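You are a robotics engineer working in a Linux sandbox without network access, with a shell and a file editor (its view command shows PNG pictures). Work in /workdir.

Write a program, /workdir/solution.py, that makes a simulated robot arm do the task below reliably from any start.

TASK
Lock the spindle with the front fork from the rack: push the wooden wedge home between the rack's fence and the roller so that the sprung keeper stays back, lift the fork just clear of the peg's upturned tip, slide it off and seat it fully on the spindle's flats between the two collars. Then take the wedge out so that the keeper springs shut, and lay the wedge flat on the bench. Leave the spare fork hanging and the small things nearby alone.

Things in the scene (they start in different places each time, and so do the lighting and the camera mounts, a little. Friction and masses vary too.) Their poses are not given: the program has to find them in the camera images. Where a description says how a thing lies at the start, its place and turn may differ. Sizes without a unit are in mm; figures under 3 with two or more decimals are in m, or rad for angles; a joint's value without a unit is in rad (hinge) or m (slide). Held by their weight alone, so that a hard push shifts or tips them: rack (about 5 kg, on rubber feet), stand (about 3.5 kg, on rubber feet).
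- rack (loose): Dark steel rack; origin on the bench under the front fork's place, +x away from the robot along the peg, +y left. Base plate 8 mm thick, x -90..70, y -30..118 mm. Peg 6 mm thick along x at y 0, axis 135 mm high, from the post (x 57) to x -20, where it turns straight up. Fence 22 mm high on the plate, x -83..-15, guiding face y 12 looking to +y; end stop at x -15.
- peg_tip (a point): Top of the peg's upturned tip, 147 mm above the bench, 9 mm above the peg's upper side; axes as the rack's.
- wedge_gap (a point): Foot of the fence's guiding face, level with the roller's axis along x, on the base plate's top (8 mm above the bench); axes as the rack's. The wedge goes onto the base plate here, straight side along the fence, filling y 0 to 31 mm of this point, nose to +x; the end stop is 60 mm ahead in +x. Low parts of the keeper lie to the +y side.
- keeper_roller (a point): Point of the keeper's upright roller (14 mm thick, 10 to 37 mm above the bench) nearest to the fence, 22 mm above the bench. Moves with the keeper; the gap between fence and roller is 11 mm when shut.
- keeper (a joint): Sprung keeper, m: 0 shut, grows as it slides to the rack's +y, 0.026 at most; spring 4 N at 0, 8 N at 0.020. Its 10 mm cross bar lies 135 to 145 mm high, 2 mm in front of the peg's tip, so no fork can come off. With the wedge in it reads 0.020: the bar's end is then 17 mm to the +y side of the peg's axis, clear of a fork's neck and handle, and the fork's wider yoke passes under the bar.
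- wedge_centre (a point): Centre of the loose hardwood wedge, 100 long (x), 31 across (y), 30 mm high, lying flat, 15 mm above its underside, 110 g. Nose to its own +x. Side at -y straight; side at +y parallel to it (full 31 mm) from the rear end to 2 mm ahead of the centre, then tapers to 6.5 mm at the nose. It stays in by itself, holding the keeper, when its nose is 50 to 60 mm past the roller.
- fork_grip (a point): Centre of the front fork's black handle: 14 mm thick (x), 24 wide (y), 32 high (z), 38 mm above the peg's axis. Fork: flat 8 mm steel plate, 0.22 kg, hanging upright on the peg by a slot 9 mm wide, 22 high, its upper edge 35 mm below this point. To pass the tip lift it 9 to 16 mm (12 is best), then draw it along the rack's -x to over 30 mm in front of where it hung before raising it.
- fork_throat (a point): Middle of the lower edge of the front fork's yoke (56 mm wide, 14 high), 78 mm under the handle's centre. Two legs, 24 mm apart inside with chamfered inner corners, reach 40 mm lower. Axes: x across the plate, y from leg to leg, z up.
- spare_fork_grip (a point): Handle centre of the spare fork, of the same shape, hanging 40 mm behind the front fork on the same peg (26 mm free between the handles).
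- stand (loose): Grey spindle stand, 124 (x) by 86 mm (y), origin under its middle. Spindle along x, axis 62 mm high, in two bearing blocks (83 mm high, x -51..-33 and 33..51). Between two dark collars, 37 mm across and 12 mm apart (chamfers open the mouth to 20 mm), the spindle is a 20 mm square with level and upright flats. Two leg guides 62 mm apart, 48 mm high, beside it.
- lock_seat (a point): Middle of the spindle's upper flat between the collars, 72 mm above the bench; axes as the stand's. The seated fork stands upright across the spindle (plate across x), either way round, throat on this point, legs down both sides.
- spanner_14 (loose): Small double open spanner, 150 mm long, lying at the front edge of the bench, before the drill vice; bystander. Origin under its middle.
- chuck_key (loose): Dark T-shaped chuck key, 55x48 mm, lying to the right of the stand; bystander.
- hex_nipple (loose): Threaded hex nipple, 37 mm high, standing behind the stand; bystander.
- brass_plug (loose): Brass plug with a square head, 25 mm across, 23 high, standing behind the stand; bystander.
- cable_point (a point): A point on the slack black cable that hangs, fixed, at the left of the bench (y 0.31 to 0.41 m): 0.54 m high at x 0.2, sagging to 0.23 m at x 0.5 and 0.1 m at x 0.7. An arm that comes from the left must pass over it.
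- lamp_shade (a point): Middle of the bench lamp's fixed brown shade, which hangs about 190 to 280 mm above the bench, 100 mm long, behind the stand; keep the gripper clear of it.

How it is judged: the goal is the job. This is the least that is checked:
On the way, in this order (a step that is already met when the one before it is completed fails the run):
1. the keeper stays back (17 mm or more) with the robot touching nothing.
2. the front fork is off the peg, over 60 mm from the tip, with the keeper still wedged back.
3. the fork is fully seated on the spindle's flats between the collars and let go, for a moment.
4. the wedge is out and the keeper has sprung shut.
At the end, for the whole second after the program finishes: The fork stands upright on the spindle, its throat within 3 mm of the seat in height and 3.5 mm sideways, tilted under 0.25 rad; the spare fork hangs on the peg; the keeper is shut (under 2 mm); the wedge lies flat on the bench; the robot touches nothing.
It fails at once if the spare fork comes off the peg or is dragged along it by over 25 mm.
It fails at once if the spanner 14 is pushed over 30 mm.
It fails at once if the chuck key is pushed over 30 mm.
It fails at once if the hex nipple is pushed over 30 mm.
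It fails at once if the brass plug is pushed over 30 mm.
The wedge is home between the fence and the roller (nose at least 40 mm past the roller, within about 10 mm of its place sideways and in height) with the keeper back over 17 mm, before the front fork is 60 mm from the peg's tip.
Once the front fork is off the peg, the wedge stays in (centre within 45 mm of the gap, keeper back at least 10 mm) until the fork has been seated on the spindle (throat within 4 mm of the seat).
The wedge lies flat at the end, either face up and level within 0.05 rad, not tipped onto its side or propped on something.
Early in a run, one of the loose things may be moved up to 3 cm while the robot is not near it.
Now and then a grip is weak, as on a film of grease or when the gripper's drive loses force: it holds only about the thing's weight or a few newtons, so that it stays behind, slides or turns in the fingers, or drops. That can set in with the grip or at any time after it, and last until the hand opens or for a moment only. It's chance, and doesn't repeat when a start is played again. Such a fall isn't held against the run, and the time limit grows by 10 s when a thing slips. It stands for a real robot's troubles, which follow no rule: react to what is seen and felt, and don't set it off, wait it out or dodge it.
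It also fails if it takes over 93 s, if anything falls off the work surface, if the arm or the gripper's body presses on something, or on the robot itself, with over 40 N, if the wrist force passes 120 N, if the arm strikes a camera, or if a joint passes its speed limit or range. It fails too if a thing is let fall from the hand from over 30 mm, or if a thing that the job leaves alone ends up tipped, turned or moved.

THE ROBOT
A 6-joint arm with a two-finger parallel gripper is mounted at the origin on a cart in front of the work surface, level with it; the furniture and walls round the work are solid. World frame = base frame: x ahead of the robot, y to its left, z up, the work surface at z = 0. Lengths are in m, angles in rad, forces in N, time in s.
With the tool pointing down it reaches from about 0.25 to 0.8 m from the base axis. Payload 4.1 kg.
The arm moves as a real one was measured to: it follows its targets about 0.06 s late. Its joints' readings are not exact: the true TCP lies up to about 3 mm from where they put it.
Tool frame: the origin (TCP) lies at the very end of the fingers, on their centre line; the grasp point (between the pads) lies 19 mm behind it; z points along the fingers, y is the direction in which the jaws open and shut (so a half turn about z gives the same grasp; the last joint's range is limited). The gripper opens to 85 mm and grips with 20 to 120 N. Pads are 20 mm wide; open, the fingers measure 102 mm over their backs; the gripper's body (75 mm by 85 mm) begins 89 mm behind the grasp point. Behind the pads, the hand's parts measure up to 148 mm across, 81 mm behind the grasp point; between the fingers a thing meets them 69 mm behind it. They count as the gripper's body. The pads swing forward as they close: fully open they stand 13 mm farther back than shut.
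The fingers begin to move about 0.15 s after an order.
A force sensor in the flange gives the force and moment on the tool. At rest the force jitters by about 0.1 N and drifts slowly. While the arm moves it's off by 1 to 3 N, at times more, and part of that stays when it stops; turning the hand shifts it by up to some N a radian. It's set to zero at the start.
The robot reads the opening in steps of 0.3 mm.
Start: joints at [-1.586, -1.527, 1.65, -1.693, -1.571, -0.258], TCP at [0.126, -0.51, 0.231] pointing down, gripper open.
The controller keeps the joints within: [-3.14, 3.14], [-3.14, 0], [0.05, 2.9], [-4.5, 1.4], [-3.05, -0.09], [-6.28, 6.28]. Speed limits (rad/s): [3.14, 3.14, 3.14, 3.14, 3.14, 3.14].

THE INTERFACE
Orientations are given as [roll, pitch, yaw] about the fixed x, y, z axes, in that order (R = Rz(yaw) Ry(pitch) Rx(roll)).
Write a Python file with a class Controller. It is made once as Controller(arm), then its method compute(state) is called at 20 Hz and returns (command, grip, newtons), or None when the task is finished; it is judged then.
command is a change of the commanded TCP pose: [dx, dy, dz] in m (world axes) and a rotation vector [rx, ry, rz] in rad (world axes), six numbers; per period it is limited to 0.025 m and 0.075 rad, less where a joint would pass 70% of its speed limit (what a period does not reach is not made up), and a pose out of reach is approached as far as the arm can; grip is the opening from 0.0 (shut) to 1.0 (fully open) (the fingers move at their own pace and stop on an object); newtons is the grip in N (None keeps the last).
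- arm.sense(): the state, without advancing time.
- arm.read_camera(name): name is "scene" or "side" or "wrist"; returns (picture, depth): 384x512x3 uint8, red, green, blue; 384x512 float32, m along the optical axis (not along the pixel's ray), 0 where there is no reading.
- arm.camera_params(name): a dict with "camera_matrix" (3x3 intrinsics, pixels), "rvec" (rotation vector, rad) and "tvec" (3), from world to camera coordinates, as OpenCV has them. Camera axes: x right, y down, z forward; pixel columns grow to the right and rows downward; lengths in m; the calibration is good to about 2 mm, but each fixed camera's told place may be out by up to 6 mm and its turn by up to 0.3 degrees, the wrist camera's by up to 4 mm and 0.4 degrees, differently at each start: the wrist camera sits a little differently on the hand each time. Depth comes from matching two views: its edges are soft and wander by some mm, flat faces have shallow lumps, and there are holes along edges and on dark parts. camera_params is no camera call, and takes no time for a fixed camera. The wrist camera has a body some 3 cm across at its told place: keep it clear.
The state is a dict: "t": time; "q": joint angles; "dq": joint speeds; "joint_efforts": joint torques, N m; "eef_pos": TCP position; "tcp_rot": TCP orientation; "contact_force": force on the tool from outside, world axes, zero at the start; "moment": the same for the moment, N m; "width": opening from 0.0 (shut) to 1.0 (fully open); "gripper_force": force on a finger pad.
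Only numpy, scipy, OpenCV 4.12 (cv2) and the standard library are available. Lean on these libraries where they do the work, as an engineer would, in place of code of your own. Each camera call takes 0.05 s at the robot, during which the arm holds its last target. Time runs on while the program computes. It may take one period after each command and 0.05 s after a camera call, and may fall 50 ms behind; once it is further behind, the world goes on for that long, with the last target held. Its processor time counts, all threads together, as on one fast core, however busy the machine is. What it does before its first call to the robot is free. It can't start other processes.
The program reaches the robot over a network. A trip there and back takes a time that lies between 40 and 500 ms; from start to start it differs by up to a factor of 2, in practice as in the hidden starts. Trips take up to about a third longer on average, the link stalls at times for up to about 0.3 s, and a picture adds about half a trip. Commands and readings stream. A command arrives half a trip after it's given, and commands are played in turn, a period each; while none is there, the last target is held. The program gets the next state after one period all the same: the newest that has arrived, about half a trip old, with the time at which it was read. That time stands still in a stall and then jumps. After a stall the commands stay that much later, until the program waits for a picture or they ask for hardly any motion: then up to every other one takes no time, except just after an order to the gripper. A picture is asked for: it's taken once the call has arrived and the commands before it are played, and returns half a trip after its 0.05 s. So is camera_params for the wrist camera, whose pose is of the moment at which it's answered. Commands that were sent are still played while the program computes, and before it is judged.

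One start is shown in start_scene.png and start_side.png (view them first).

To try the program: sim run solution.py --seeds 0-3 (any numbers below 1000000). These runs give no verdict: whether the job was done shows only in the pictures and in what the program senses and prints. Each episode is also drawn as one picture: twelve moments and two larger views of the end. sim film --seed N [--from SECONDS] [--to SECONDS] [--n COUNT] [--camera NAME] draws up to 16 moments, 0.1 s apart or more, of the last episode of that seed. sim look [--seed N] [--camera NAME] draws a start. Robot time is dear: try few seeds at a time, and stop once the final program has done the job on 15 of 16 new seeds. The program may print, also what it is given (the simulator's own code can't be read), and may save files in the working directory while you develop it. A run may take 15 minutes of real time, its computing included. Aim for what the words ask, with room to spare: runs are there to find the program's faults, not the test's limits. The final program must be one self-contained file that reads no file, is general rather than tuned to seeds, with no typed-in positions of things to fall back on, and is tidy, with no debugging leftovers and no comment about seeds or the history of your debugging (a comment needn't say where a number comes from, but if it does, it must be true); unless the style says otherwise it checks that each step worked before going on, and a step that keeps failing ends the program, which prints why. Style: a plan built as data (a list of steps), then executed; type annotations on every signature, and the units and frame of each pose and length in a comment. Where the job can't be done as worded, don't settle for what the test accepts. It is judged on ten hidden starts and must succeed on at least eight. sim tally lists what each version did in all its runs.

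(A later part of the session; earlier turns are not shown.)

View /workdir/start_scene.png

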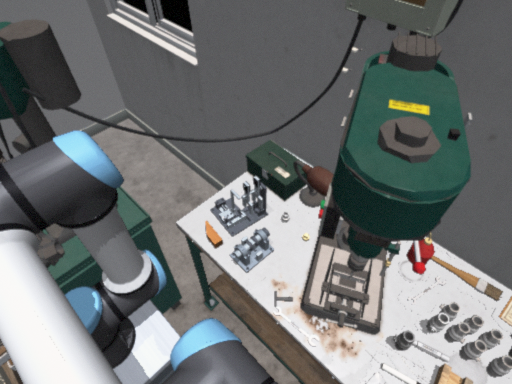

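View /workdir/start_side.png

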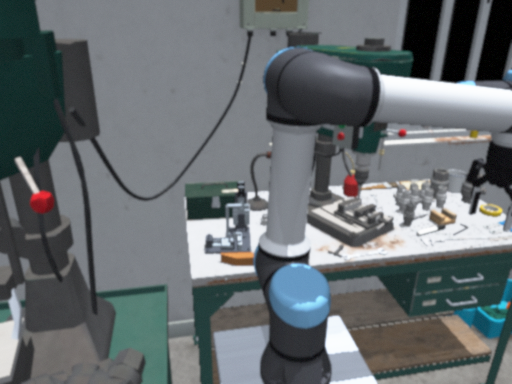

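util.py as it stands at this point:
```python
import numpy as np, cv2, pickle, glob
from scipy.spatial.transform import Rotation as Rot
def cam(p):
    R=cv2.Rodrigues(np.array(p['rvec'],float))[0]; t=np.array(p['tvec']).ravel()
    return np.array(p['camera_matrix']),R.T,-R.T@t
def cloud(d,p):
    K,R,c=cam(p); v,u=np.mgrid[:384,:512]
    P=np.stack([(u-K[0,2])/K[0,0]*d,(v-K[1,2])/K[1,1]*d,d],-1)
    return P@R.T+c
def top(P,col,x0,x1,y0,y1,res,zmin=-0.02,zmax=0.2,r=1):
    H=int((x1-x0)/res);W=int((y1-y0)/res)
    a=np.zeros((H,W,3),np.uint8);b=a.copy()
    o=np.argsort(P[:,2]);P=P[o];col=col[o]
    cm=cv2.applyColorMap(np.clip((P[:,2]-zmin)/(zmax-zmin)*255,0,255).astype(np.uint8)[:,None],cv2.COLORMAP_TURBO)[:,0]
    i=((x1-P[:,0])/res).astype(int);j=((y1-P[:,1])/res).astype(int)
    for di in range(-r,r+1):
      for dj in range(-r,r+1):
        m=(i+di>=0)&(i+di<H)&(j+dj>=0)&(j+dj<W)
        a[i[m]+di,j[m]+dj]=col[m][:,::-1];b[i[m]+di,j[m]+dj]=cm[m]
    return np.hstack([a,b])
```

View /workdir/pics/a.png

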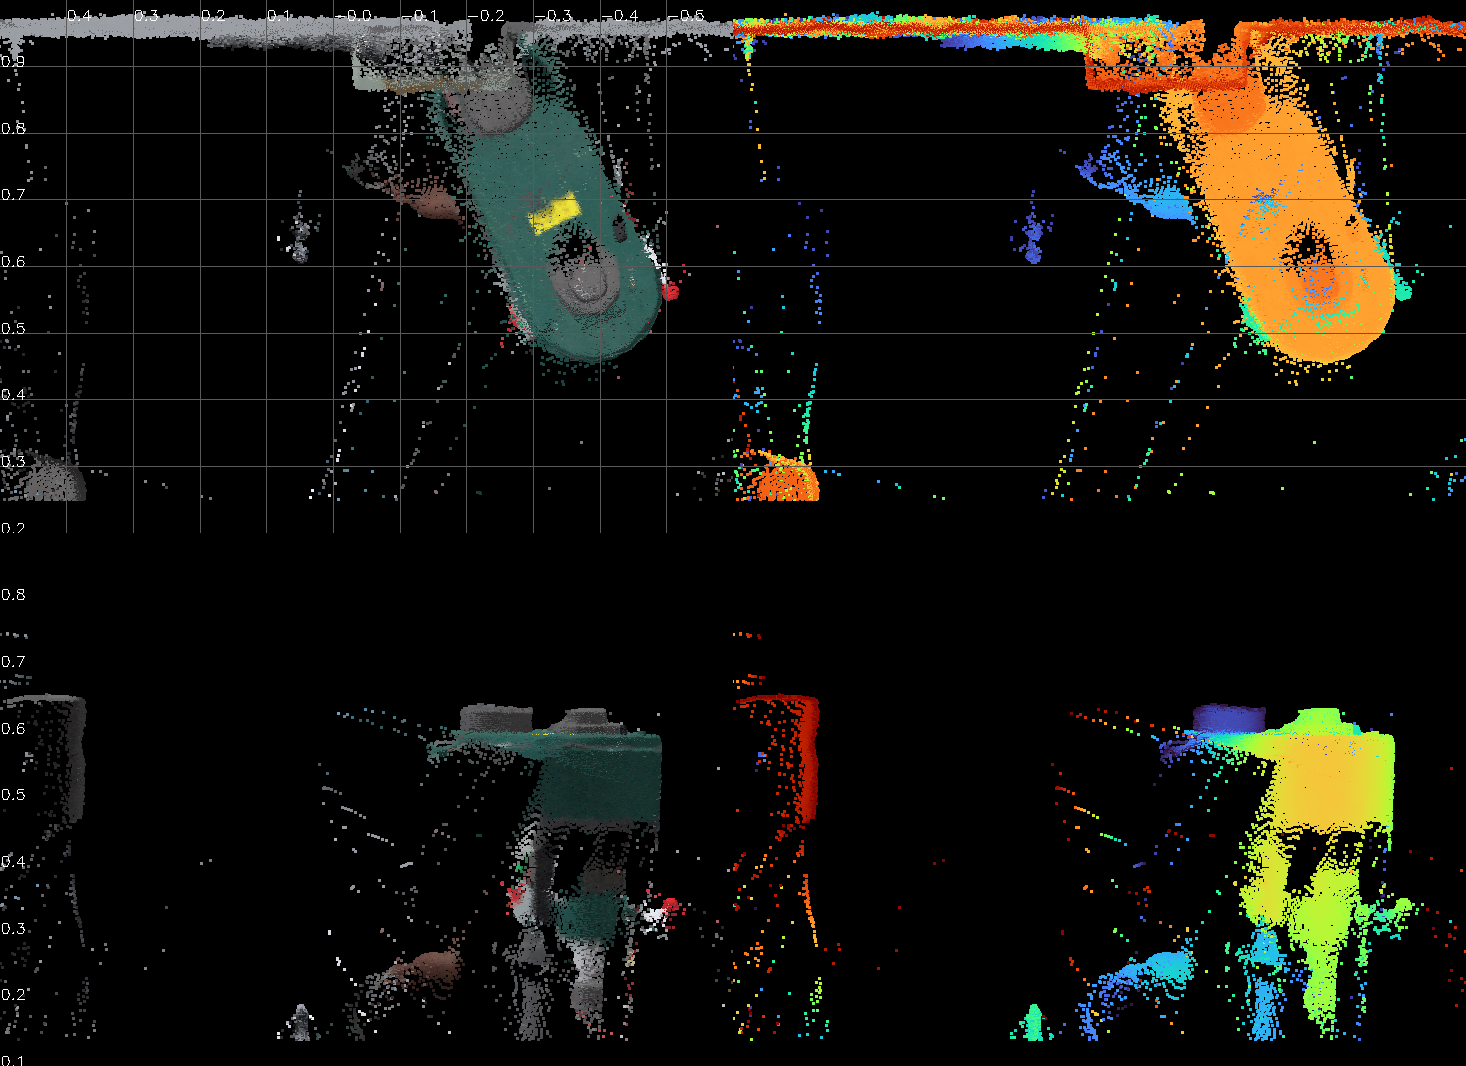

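```bash
cd /workdir; cat > probe1.py <<'E'
import numpy as np, pickle, time, os
from scipy.spatial.transform import Rotation as Rot
def down(yaw,pitch=0): return Rot.from_euler('z',yaw)*Rot.from_euler('y',pitch)*Rot.from_euler('x',np.pi)
class Controller:
    def __init__(s, arm):
        s.arm=arm; s.g=None; s.grip=1.0; s.log=[]; s.shots=[]
    def move(s,p,r,v=0.35,w=1.0):
        p=np.array(p,float);p0=s.p.copy();r0=s.r;rv=(r*r0.inv()).as_rotvec()
        n=int(np.ceil(max(np.linalg.norm(p-p0)/v,np.linalg.norm(rv)/w,0.2)*1.5*20))
        a0=0
        for i in range(1,n+1):
            u=i/n;a=u*u*(3-2*u)
            yield np.r_[(p-p0)*(a-a0),rv*(a-a0)];a0=a
        s.p=p;s.r=r
    def wait(s,n):
        for i in range(n): yield np.zeros(6)
    def shot(s):
        yield from s.wait(5)
        im,d=s.arm.read_camera('wrist');st=s.arm.sense();p=s.arm.camera_params('wrist')
        s.shots.append((im,d,p,st));print(round(st['t'],2),np.round((st['eef_pos']-s.p)*1000,2),np.round(st['contact_force'],2))
    def run(s):
        s.p=s.st['eef_pos'].copy();s.r=Rot.from_euler('xyz',s.st['tcp_rot'])
        im,d=s.arm.read_camera('scene');s.scene=(im,d,s.arm.camera_params('scene'))
        yield from s.move([0.32,-0.2,0.28],down(-0.5))
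        for p,yaw,pitch in [([0.47,-0.02,0.30],0,0),([0.48,0.07,0.22],0,0),([0.55,0.07,0.22],0,0),([0.6,0.07,0.22],0,0),([0.50,0.07,0.22],0,-0.5),([0.53,0.03,0.22],1.57,0),([0.44,0.09,0.22],0,0),([0.42,0.09,0.10],0,0),([0.42,-0.1,0.15],0,0),([0.5,-0.1,0.15],0,0),([0.5,-0.1,0.11],0,0)]:
            yield from s.move(p,down(yaw,pitch)); yield from s.shot()
        s.grip=0.3;yield from s.wait(20);yield from s.shot()
        s.grip=0.0;yield from s.wait(20);yield from s.shot()
        pickle.dump(dict(shots=s.shots,log=s.log,scene=s.scene),open('/workdir/data/p1_%d.pkl'%os.getpid(),'wb'))
    def compute(s, st):
        s.st=st
        if s.g is None: s.g=s.run()
        c=next(s.g,None)
        s.log.append((st,c,s.grip))
        return None if c is None else (c,s.grip,40)
E
sim run probe1.py --seeds 0; cat > v2.py <<'E'
from util import *
import sys
o=pickle.load(open(sys.argv[1],'rb'))
ims=[s[0][...,::-1] for s in o['shots']]
ims+= [ims[0]*0]*(-len(ims)%4)
cv2.imwrite('pics/a.png',np.vstack([np.hstack(ims[i:i+4]) for i in range(0,len(ims),4)]))
E
python3 v2.py data/p1_*
```

View /workdir/pics/a.png

```text
seed 0: ran (23.22 s)
  peaks (forces smoothed over 0.04 s; joint_speed as a share of its limit): {'wrist_N': 2.78, 'joint_speed': 0.44}
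  printed:
    3.3 [ 0.    0.01 -0.  ] [-5.54 -3.16 -0.63]
    4.44 [0. 0. 0.] [-5.92 -3.05 -0.48]
    5.4 [ 0.   -0.   -0.01] [-6.95 -2.95 -0.5 ]
    6.35 [ 0.    0.   -0.01] [-6.29 -2.42 -0.72]
    7.78 [-0.   -0.    0.01] [-4.12 -2.03 -2.88]
    10.83 [-0.  0. -0.] [-3.91 -9.73  0.02]
    13.83 [ 0.   -0.    0.01] [-6.26 -2.94 -0.3 ]
    15.01 [-0.  0.  0.] [-6.37 -2.91  0.09]
    16.55 [-0.   -0.01  0.  ] [-6.37 -2.41 -0.21]
    17.51 [-0.    0.   -0.02] [-6.69 -4.08 -0.64]
    18.54 [ 0. -0.  0.] [-6.33 -3.52 -0.24]
    20.15 [ 0. -0.  0.] [-6.16 -3.68 -0.2 ]
    21.74 [ 0. -0.  0.] [-6.4  -3.63 -0.26]
seed 0 drawn, picture: /workdir/pics/film_5_0.png
1 run
```

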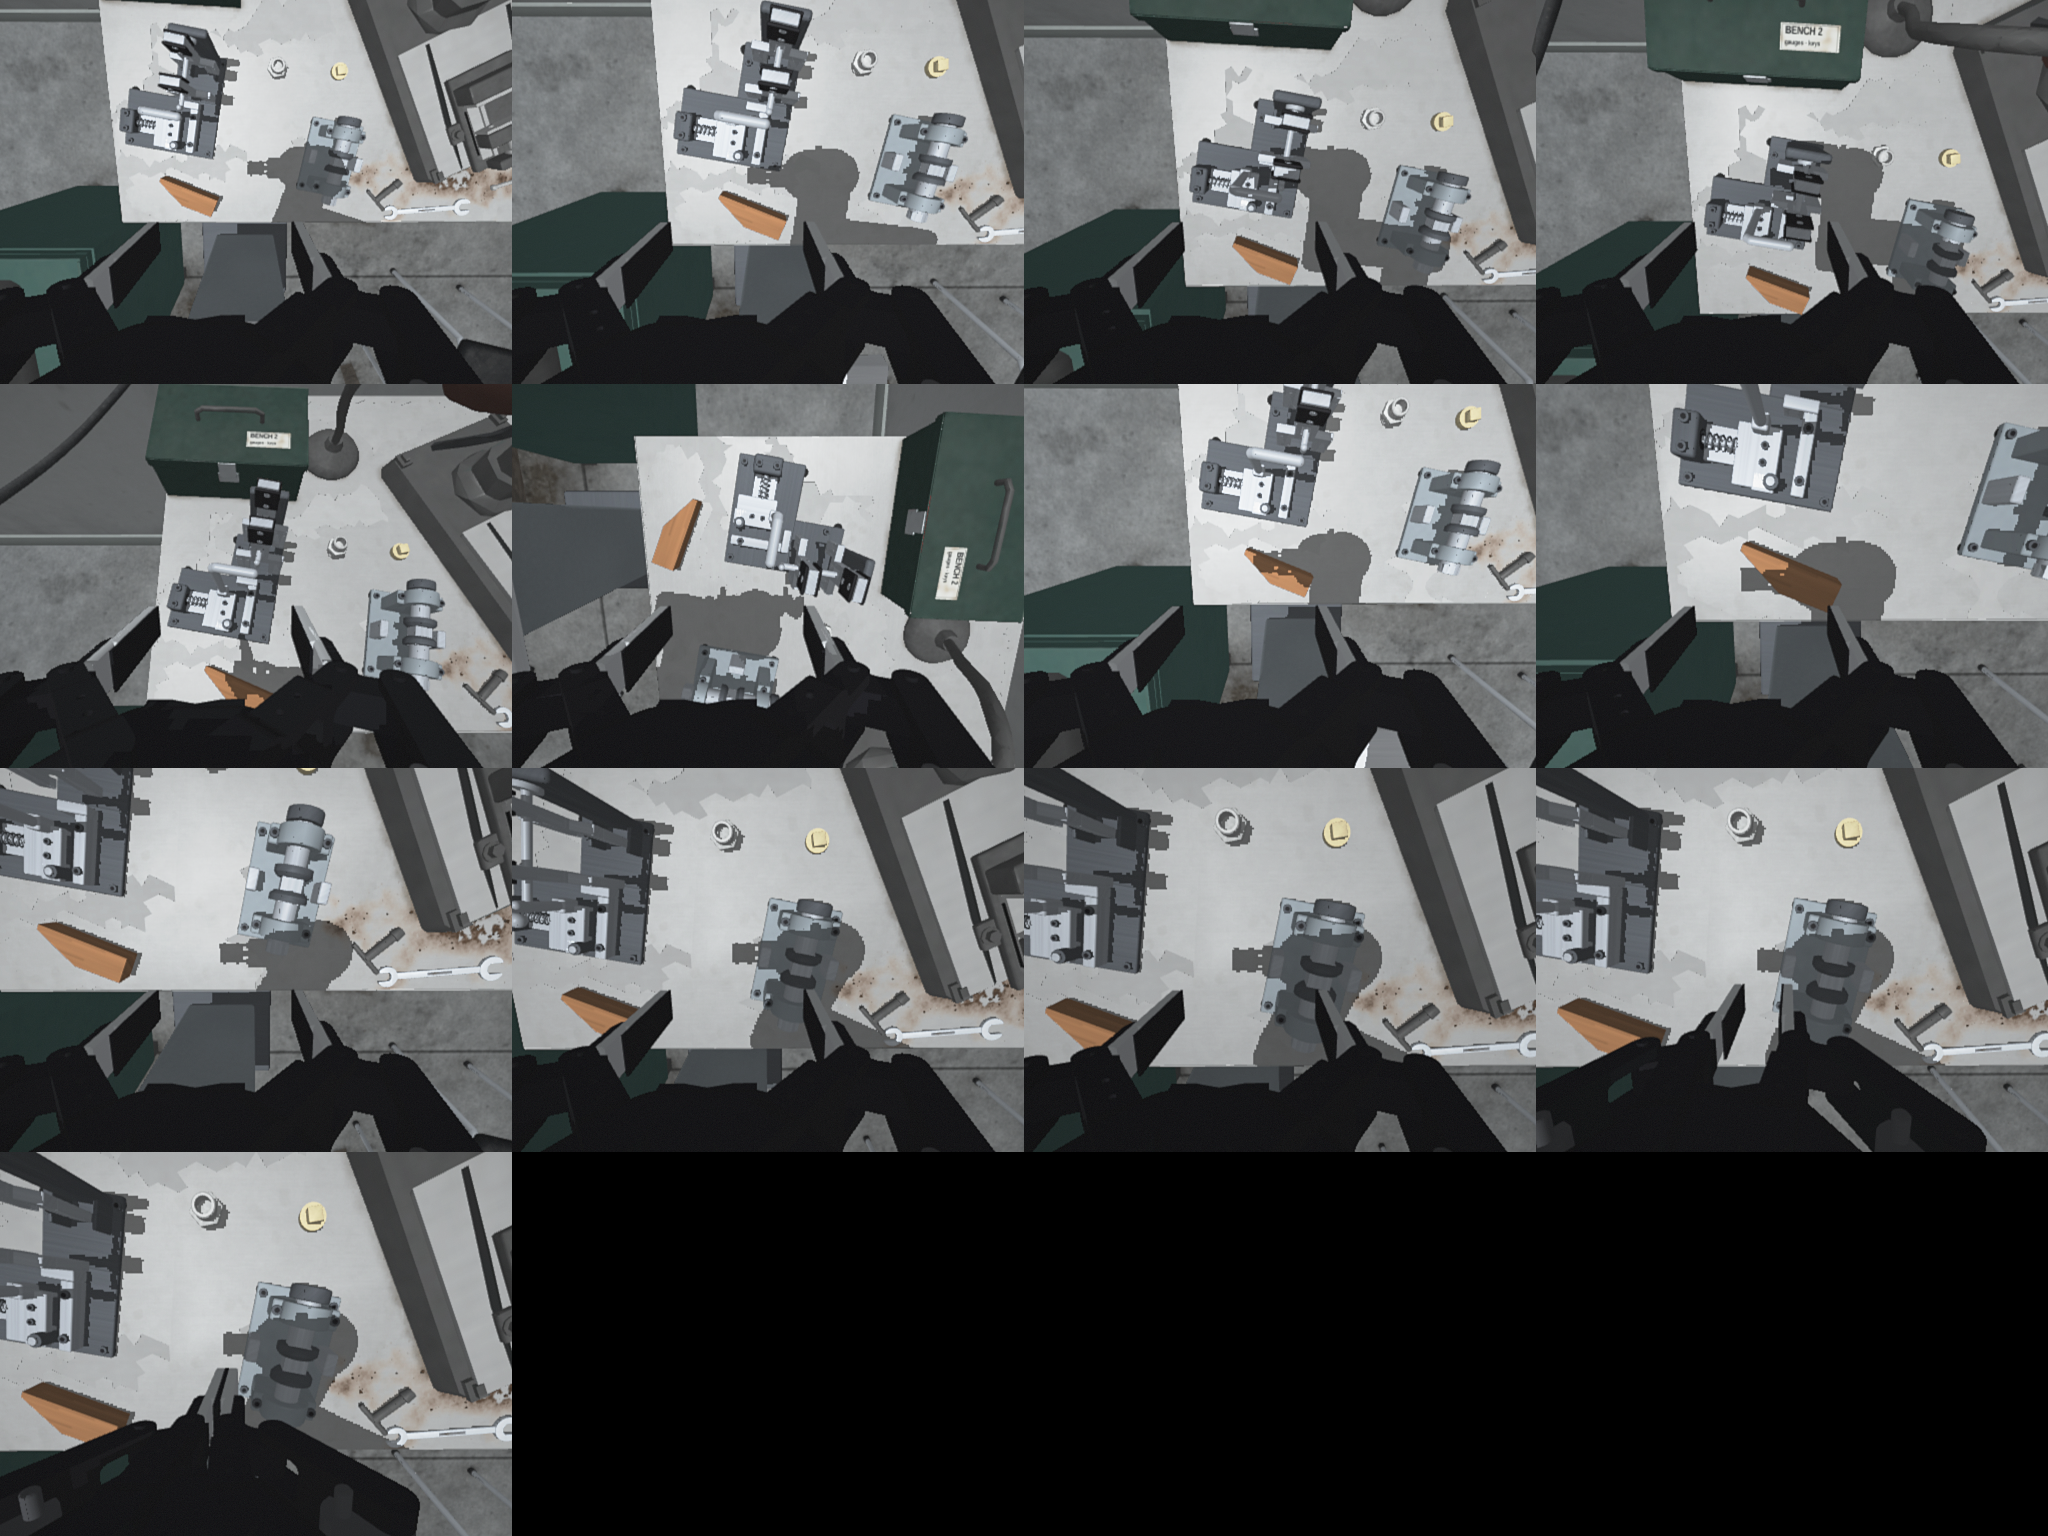

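```bash
cd /workdir; cat > v3.py <<'E'
from util import *
o=pickle.load(open(glob.glob('data/p1_*')[0],'rb'))
def crop(i,x0,y0,w,h,k):
    im,d,p,st=o['shots'][i];z=cloud(d,p)[...,2]
    cm=cv2.applyColorMap(np.clip((z+0.02)/0.22*255,0,255).astype(np.uint8),cv2.COLORMAP_TURBO);cm[d==0]=0
    return np.vstack([cv2.resize(a[y0:y0+h,x0:x0+w],None,fx=k,fy=k,interpolation=cv2.INTER_CUBIC) for a in (im[...,::-1],cm)])
cv2.imwrite('pics/a.png',np.hstack([crop(1,150,0,160,180,4),crop(2,150,60,160,180,4),crop(8,200,20,160,180,4)]))
cv2.imwrite('pics/b.png',np.hstack([crop(5,190,50,190,180,4),crop(7,120,0,220,180,4),crop(4,150,80,160,180,4)]))
for im,d,p,st in o['shots']:
    z=cloud(d,p);m=(d>0)&(abs(z[...,2])<0.015)&(im.min(-1)>150);Q=z[m]
    A=np.c_[Q[:,:2]-Q[:,:2].mean(0),np.ones(len(Q))];c=np.linalg.lstsq(A,Q[:,2],rcond=None)[0];print(c*1000,np.std(A@c-Q[:,2])*1000)
E
python3 v3.py
```

View /workdir/pics/a.png

View /workdir/pics/b.png

View /workdir/pics/film_5_0.png

```text
[-2.666886    5.82503735  4.16450675] 1.9498751116145123
[-3.59342328  4.86782492  3.28494523] 2.2922555735825343
[-3.03651959  5.17347333  3.17681009] 1.9960696467533021
[-2.80523591  5.49047824  3.07210578] 1.7742937552583347
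[-5.07776896  3.40363625  1.53912128] 2.316525525534292
[-9.18002093 -5.19763081  3.29924686] 2.1136230849080744
[-2.00674453  4.28451969  3.22257389] 2.415485174735898
[-0.71454886  1.11012714  2.83118274] 2.4994605182261407
[-1.5104893   5.56953637  3.91559003] 2.290745433162074
[-2.70403505  5.75819854  3.72607111] 1.7824547670593307
[-3.06764491  5.70897438  3.29720782] 1.5899225275492692
[-2.91046186  5.90513085  3.25604324] 1.6518126603151577
[-3.39662461  5.74908789  3.28816425] 1.7612762011883423
```

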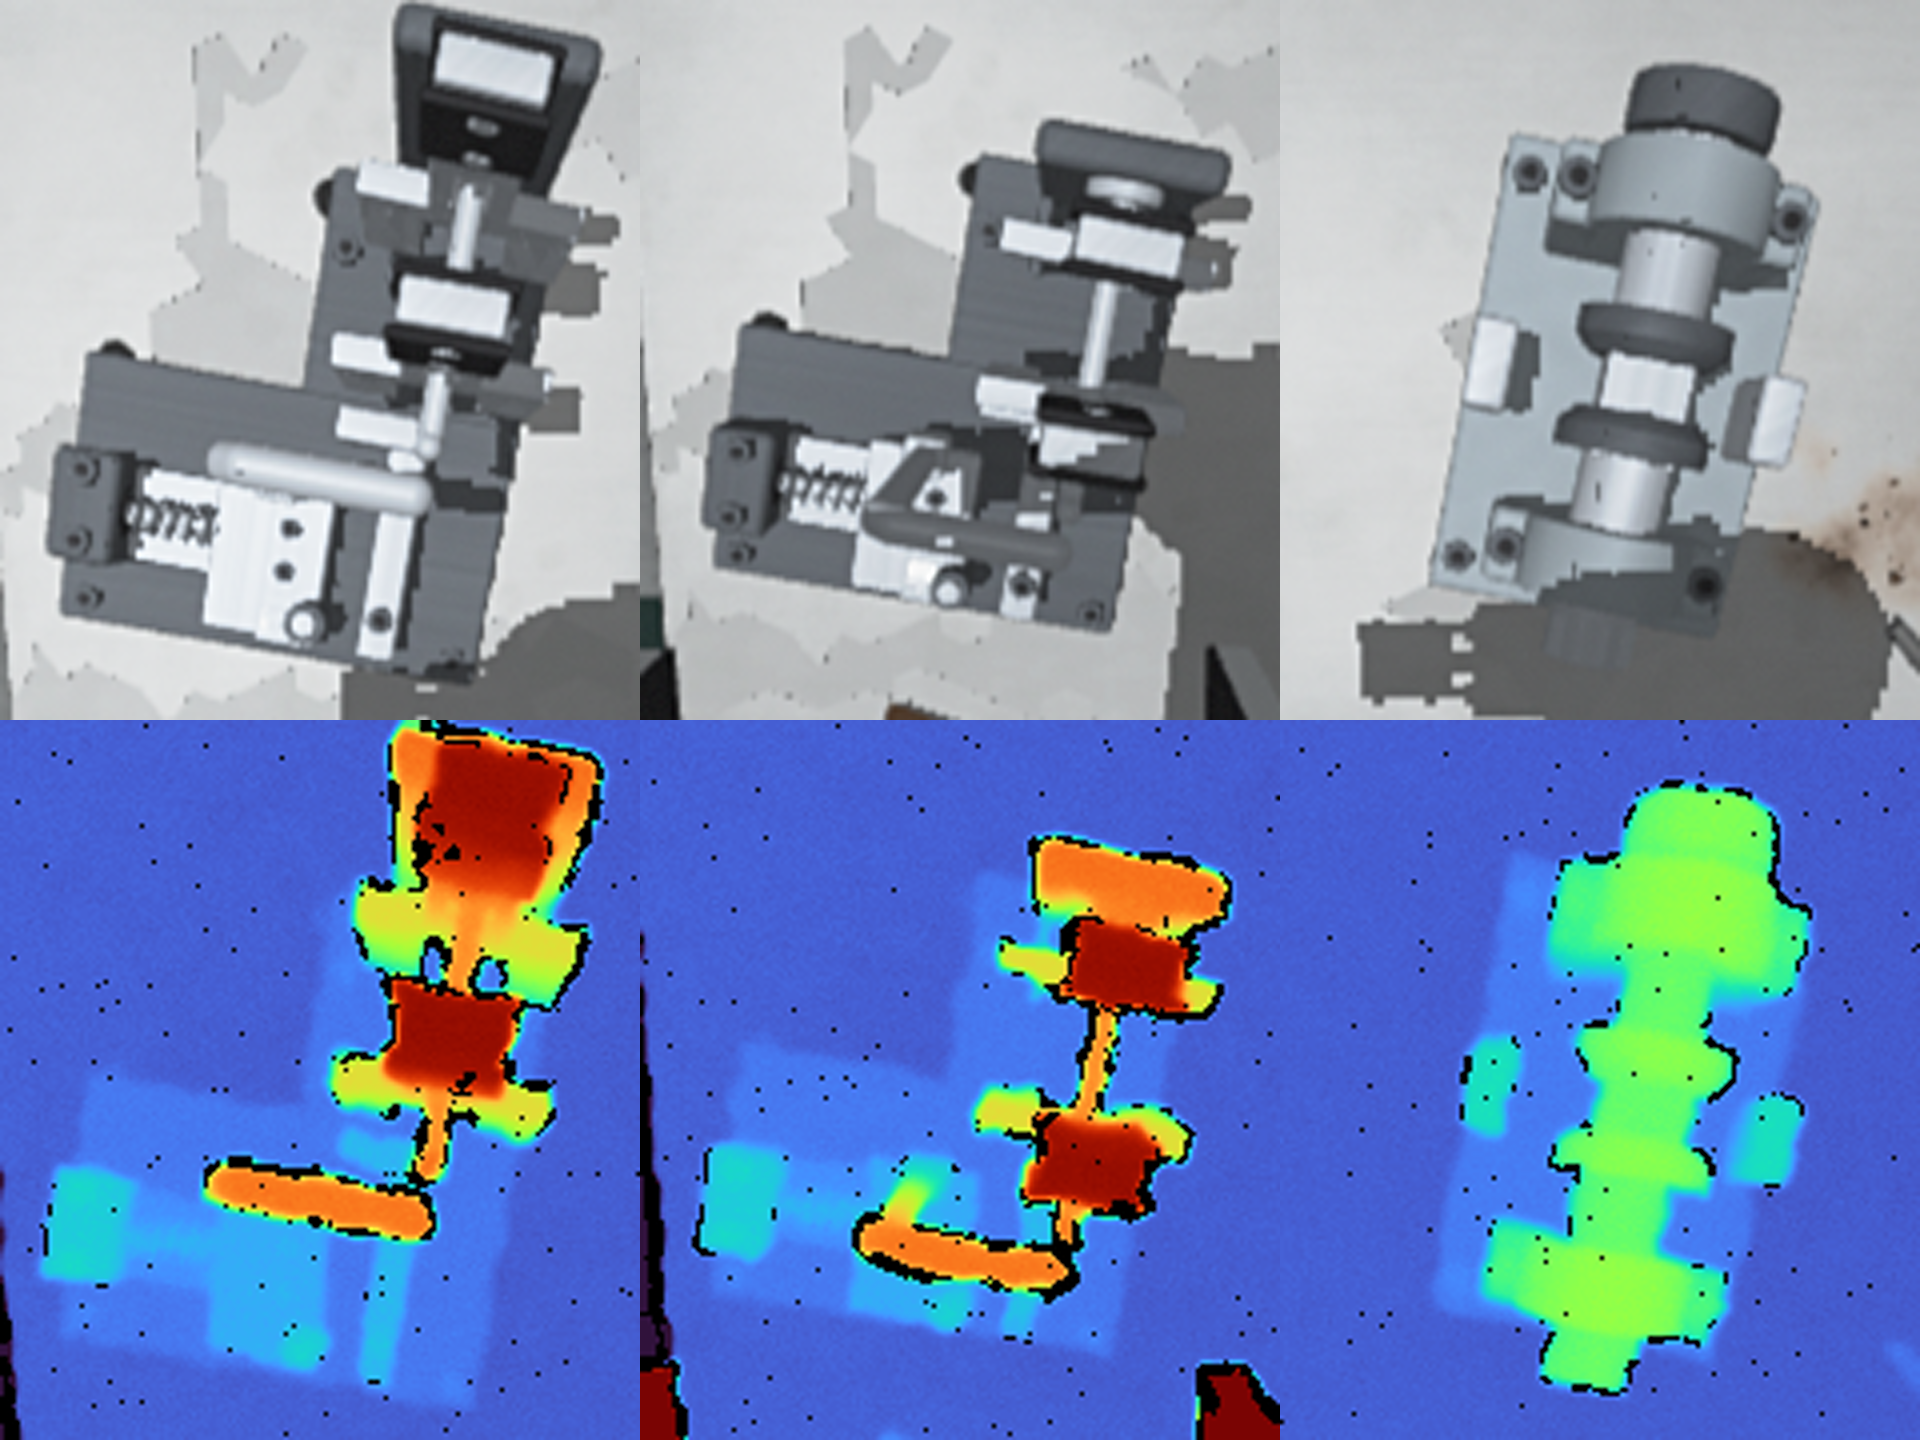

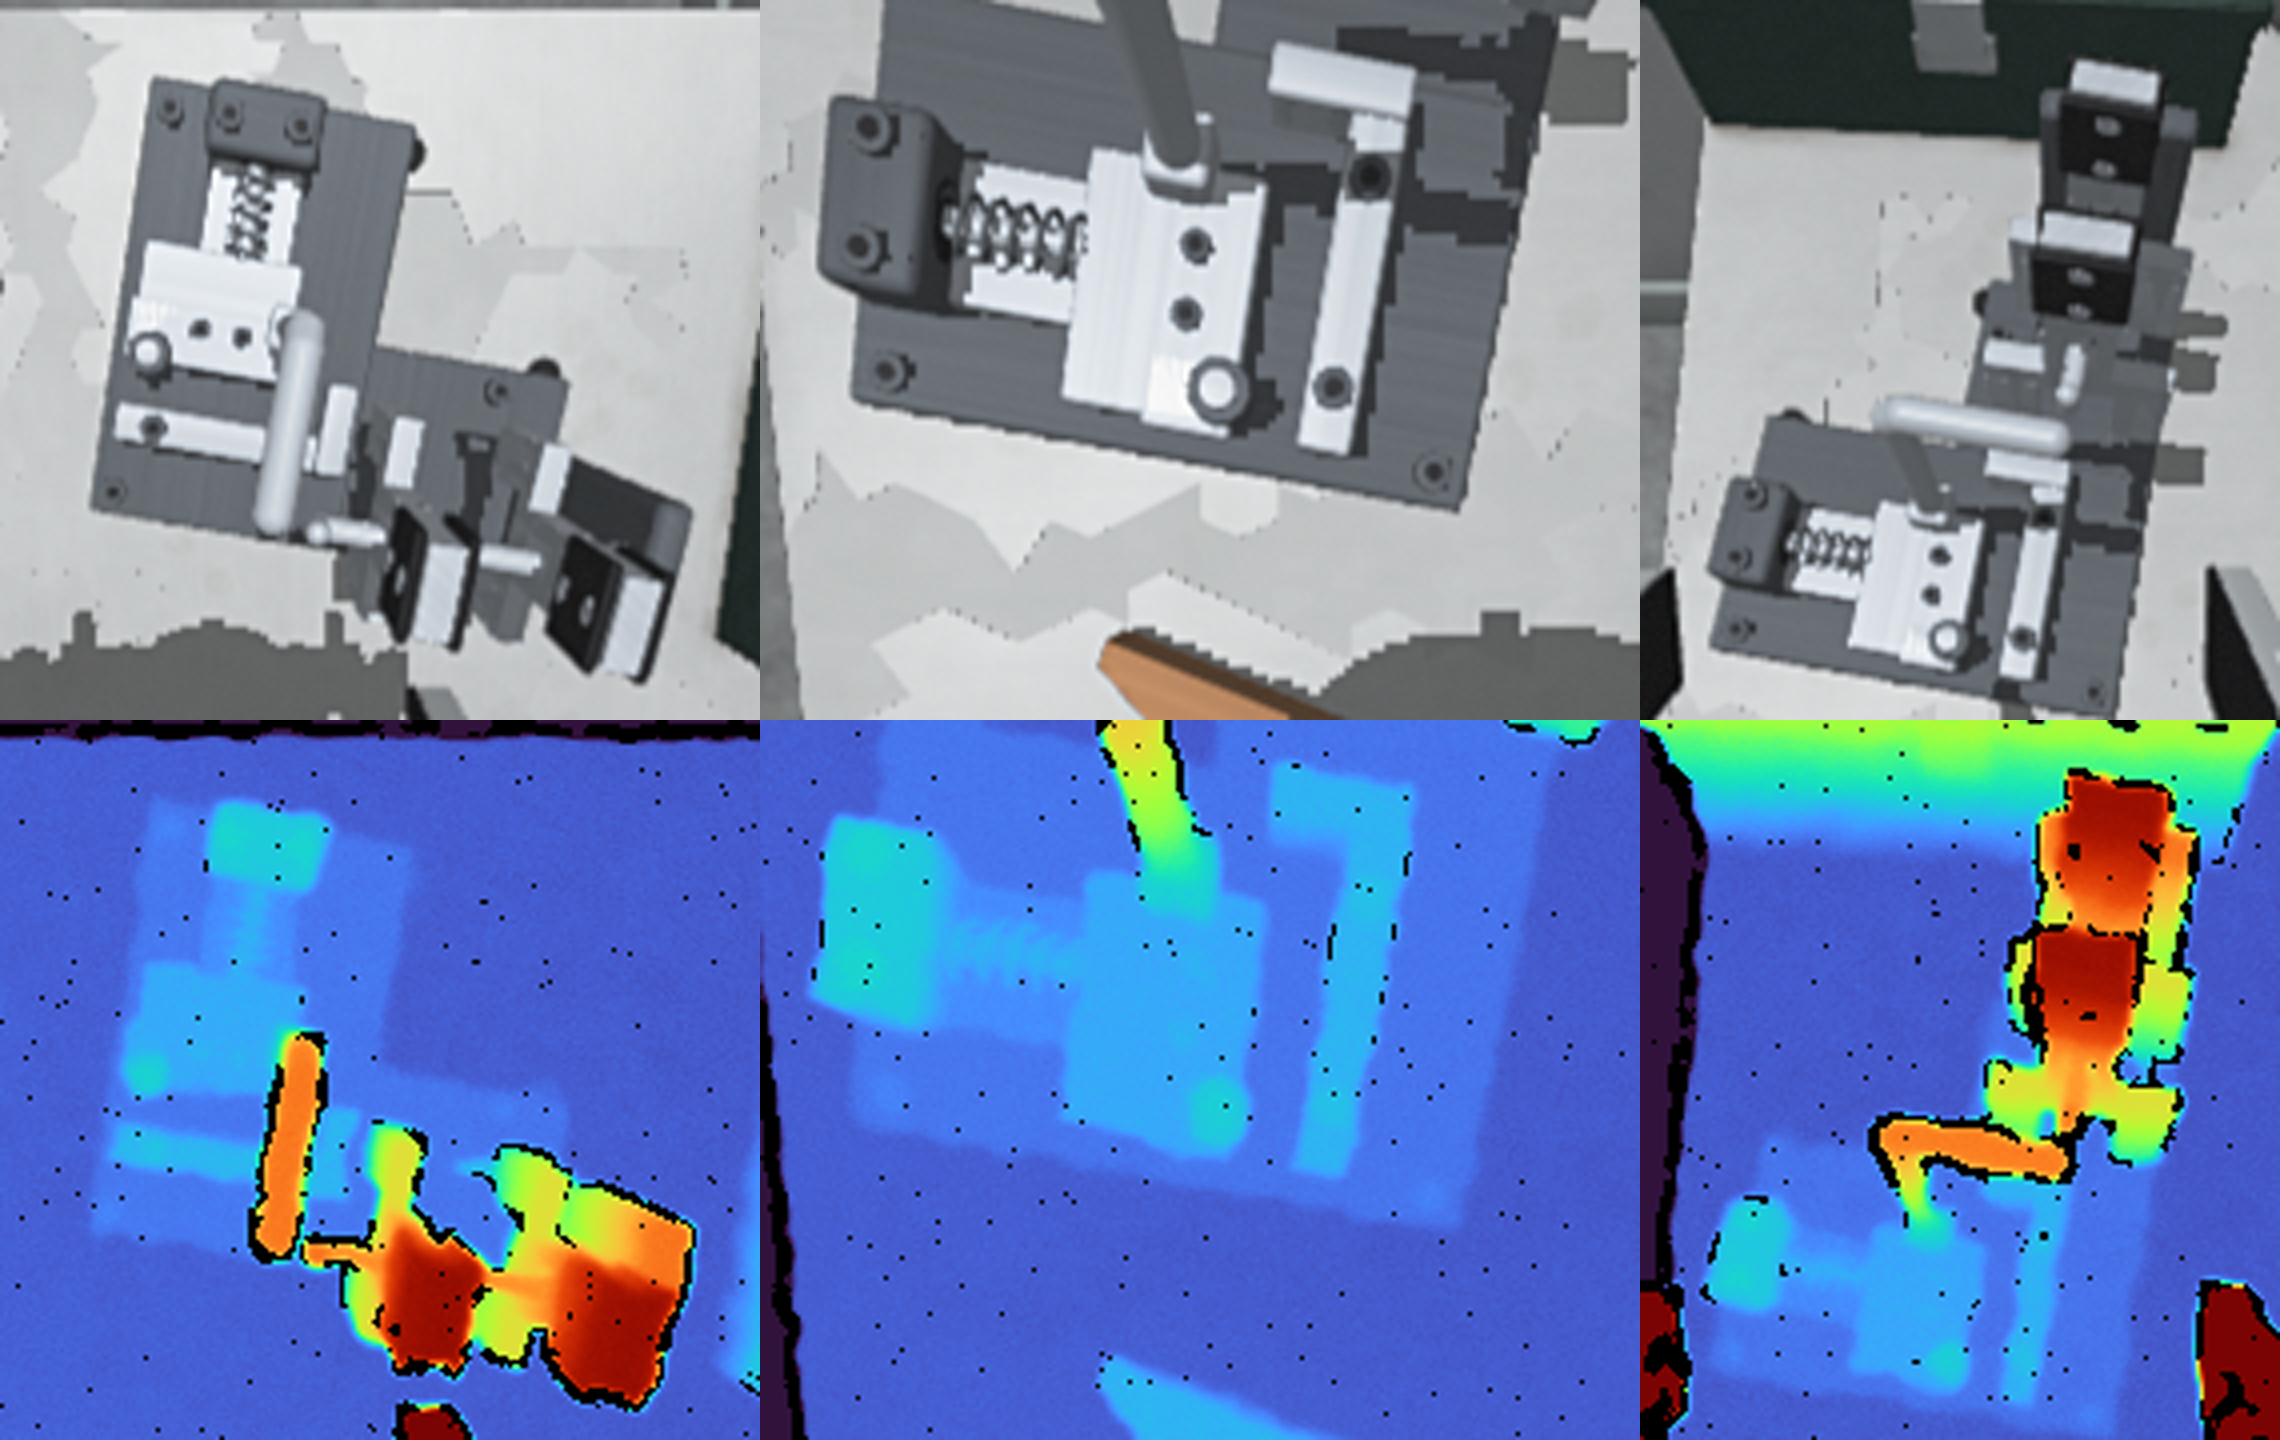

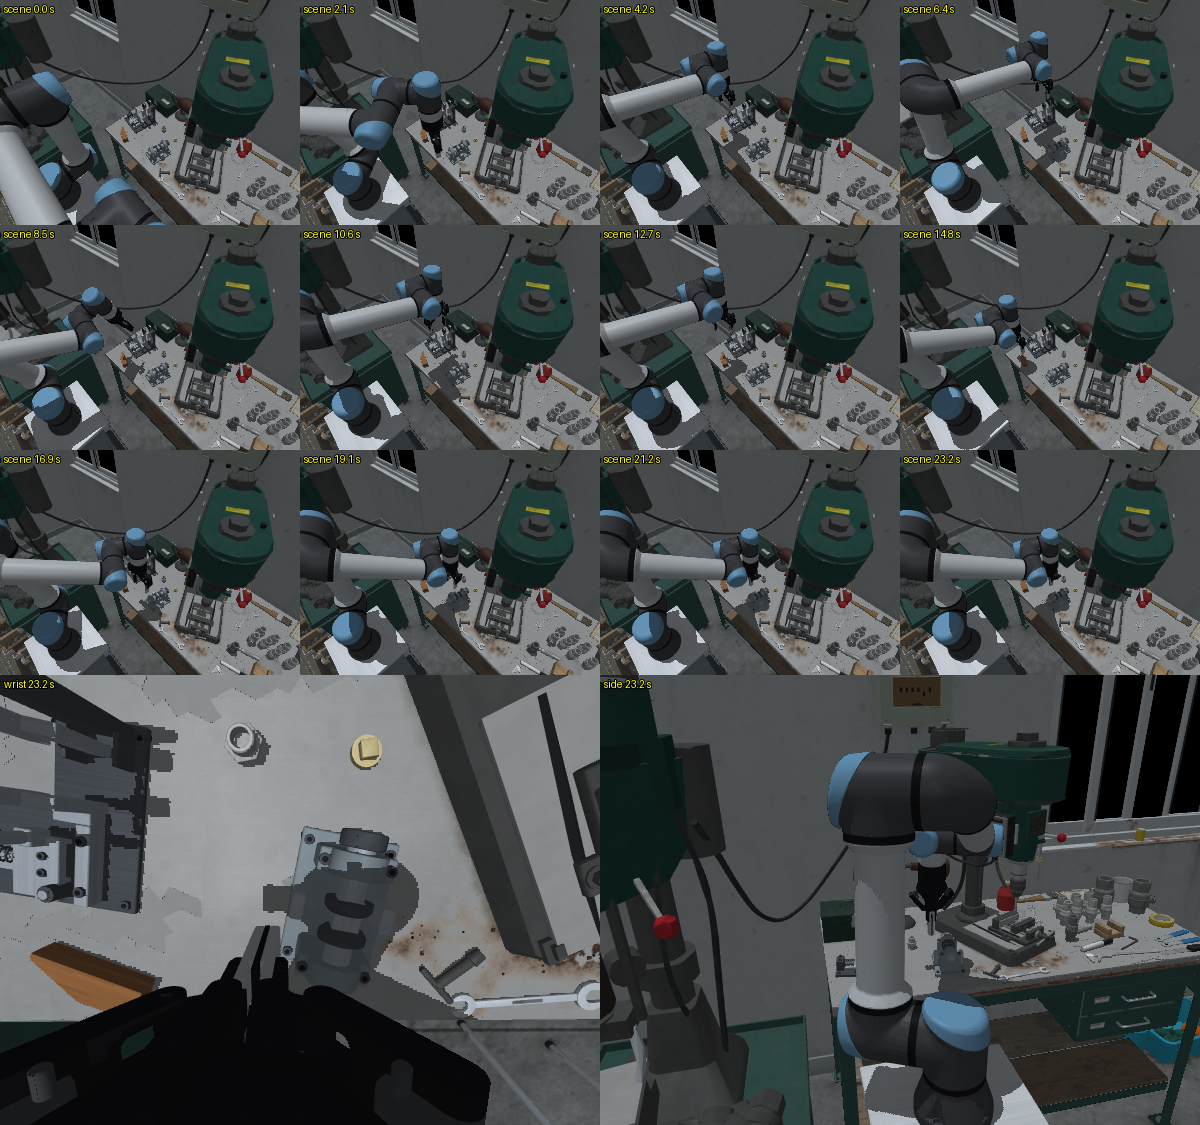

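```bash
cd /workdir; cat >> util.py <<'E'
from scipy.optimize import least_squares
def level(d,p):
    K,R,c=cam(p);P=cloud(d,p);Q=P[(d>0)&(abs(P[...,2])<0.012)][::7]
    m=np.ones(len(Q),bool);A=np.c_[Q[:,:2]-c[:2],np.ones(len(Q))]
    for th in (0.004,0.002,0.0015,0.0015):
        k=np.linalg.lstsq(A[m],Q[m,2],rcond=None)[0];m=abs(A@k-Q[:,2])<th
    dR=Rot.from_rotvec([-k[1],k[0],0]).as_matrix()
    return K,dR@R,c-[0,0,k[2]],k
def cloud2(d,K,R,c):
    v,u=np.mgrid[:384,:512]
    return np.stack([(u-K[0,2])/K[0,0]*d,(v-K[1,2])/K[1,1]*d,d],-1)@R.T+c
def proj(X,K,R,c):
    Q=(X-c)@R;return Q[...,:2]/Q[...,2:]*K[0,0]+K[:2,2]
def rect(im,K,R,c,pose,z,x0,x1,y0,y1,res=0.2,grid=10):
    xs=np.arange(x1,x0,-res);ys=np.arange(y1,y0,-res);X,Y=np.meshgrid(xs,ys,indexing='ij')
    L=np.stack([X,Y,X*0+z],-1)/1000@Rot.from_euler('z',pose[2]).as_matrix().T+[pose[0],pose[1],0]
    uv=proj(L,K,R,c).astype(np.float32);a=cv2.remap(im[...,::-1],uv[...,0],uv[...,1],cv2.INTER_CUBIC).copy()
    for x in range(int(np.ceil(x0/grid))*grid,int(x1),grid):
        i=int(round((x1-x)/res));a[i:i+1,::4]=(0,0,255);cv2.putText(a,str(x),(0,i),0,.4,(255,0,0))
    for y in range(int(np.ceil(y0/grid))*grid,int(y1),grid):
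        j=int(round((y1-y)/res));a[::4,j:j+1]=(0,0,255);cv2.putText(a,str(y),(j,12),0,.4,(255,0,0))
    return a
E
cat > v4.py <<'E'
from util import *
o=pickle.load(open(glob.glob('data/p1_*')[0],'rb'))
ims=[]
for i,(im,d,p,st) in enumerate(o['shots']):
    K,R,c,k=level(d,p);P=cloud2(d,K,R,c);z=P[...,2]
    m=(d>0)&(z>0.18)&(z<0.195)&(P[...,0]>0.5)&(P[...,0]<0.7)&(abs(P[...,1]-0.07)<0.06)&(im.min(-1)>180)
    print(i,np.round(k*1000,2),np.round(c,3), [np.round(np.median(P[m&s],0)*1000,1) for s in (P[...,0]<0.63,P[...,0]>0.63) if (m&s).sum()>10])
    cm=cv2.applyColorMap(np.clip((z+0.003)/0.006*255,0,255).astype(np.uint8),cv2.COLORMAP_TURBO);cm[d==0]=0;ims.append(cm)
cv2.imwrite('pics/a.png',np.vstack([np.hstack(ims[i:i+3]) for i in (0,3,6)]))
E
python3 v4.py
```

View /workdir/pics/a.png

```text
0 [-2.74  6.91  4.28] [ 0.535 -0.04   0.485] [array([616.5,  38.1, 189.5])]
1 [-2.24  6.46  3.6 ] [0.545 0.05  0.405] [array([617.2,  39.5, 189.7])]
2 [-2.13  6.62  3.57] [0.615 0.05  0.405] [array([619.9,  39.7, 189.5])]
3 [-2.62  6.36  3.41] [0.665 0.05  0.406] []
4 [-3.41  4.73  2.22] [0.467 0.05  0.415] [array([585. ,  40.1, 190.1])]
5 [-7.79 -1.2   3.56] [0.55  0.095 0.405] [array([590.6,  39.2, 189.7])]
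6 [-2.24  6.3   3.66] [0.505 0.07  0.405] [array([582.2,  43.5, 189.6])]
7 [-2.19  6.22  2.83] [0.485 0.07  0.286] []
8 [-1.97  6.99  3.29] [ 0.485 -0.12   0.336] []
9 [-2.37  6.62  3.17] [ 0.565 -0.12   0.336] []
10 [-2.49  6.71  2.82] [ 0.565 -0.12   0.296] []
11 [-2.52  6.69  2.8 ] [ 0.565 -0.12   0.296] []
12 [-2.68  6.63  2.81] [ 0.565 -0.12   0.296] []
```

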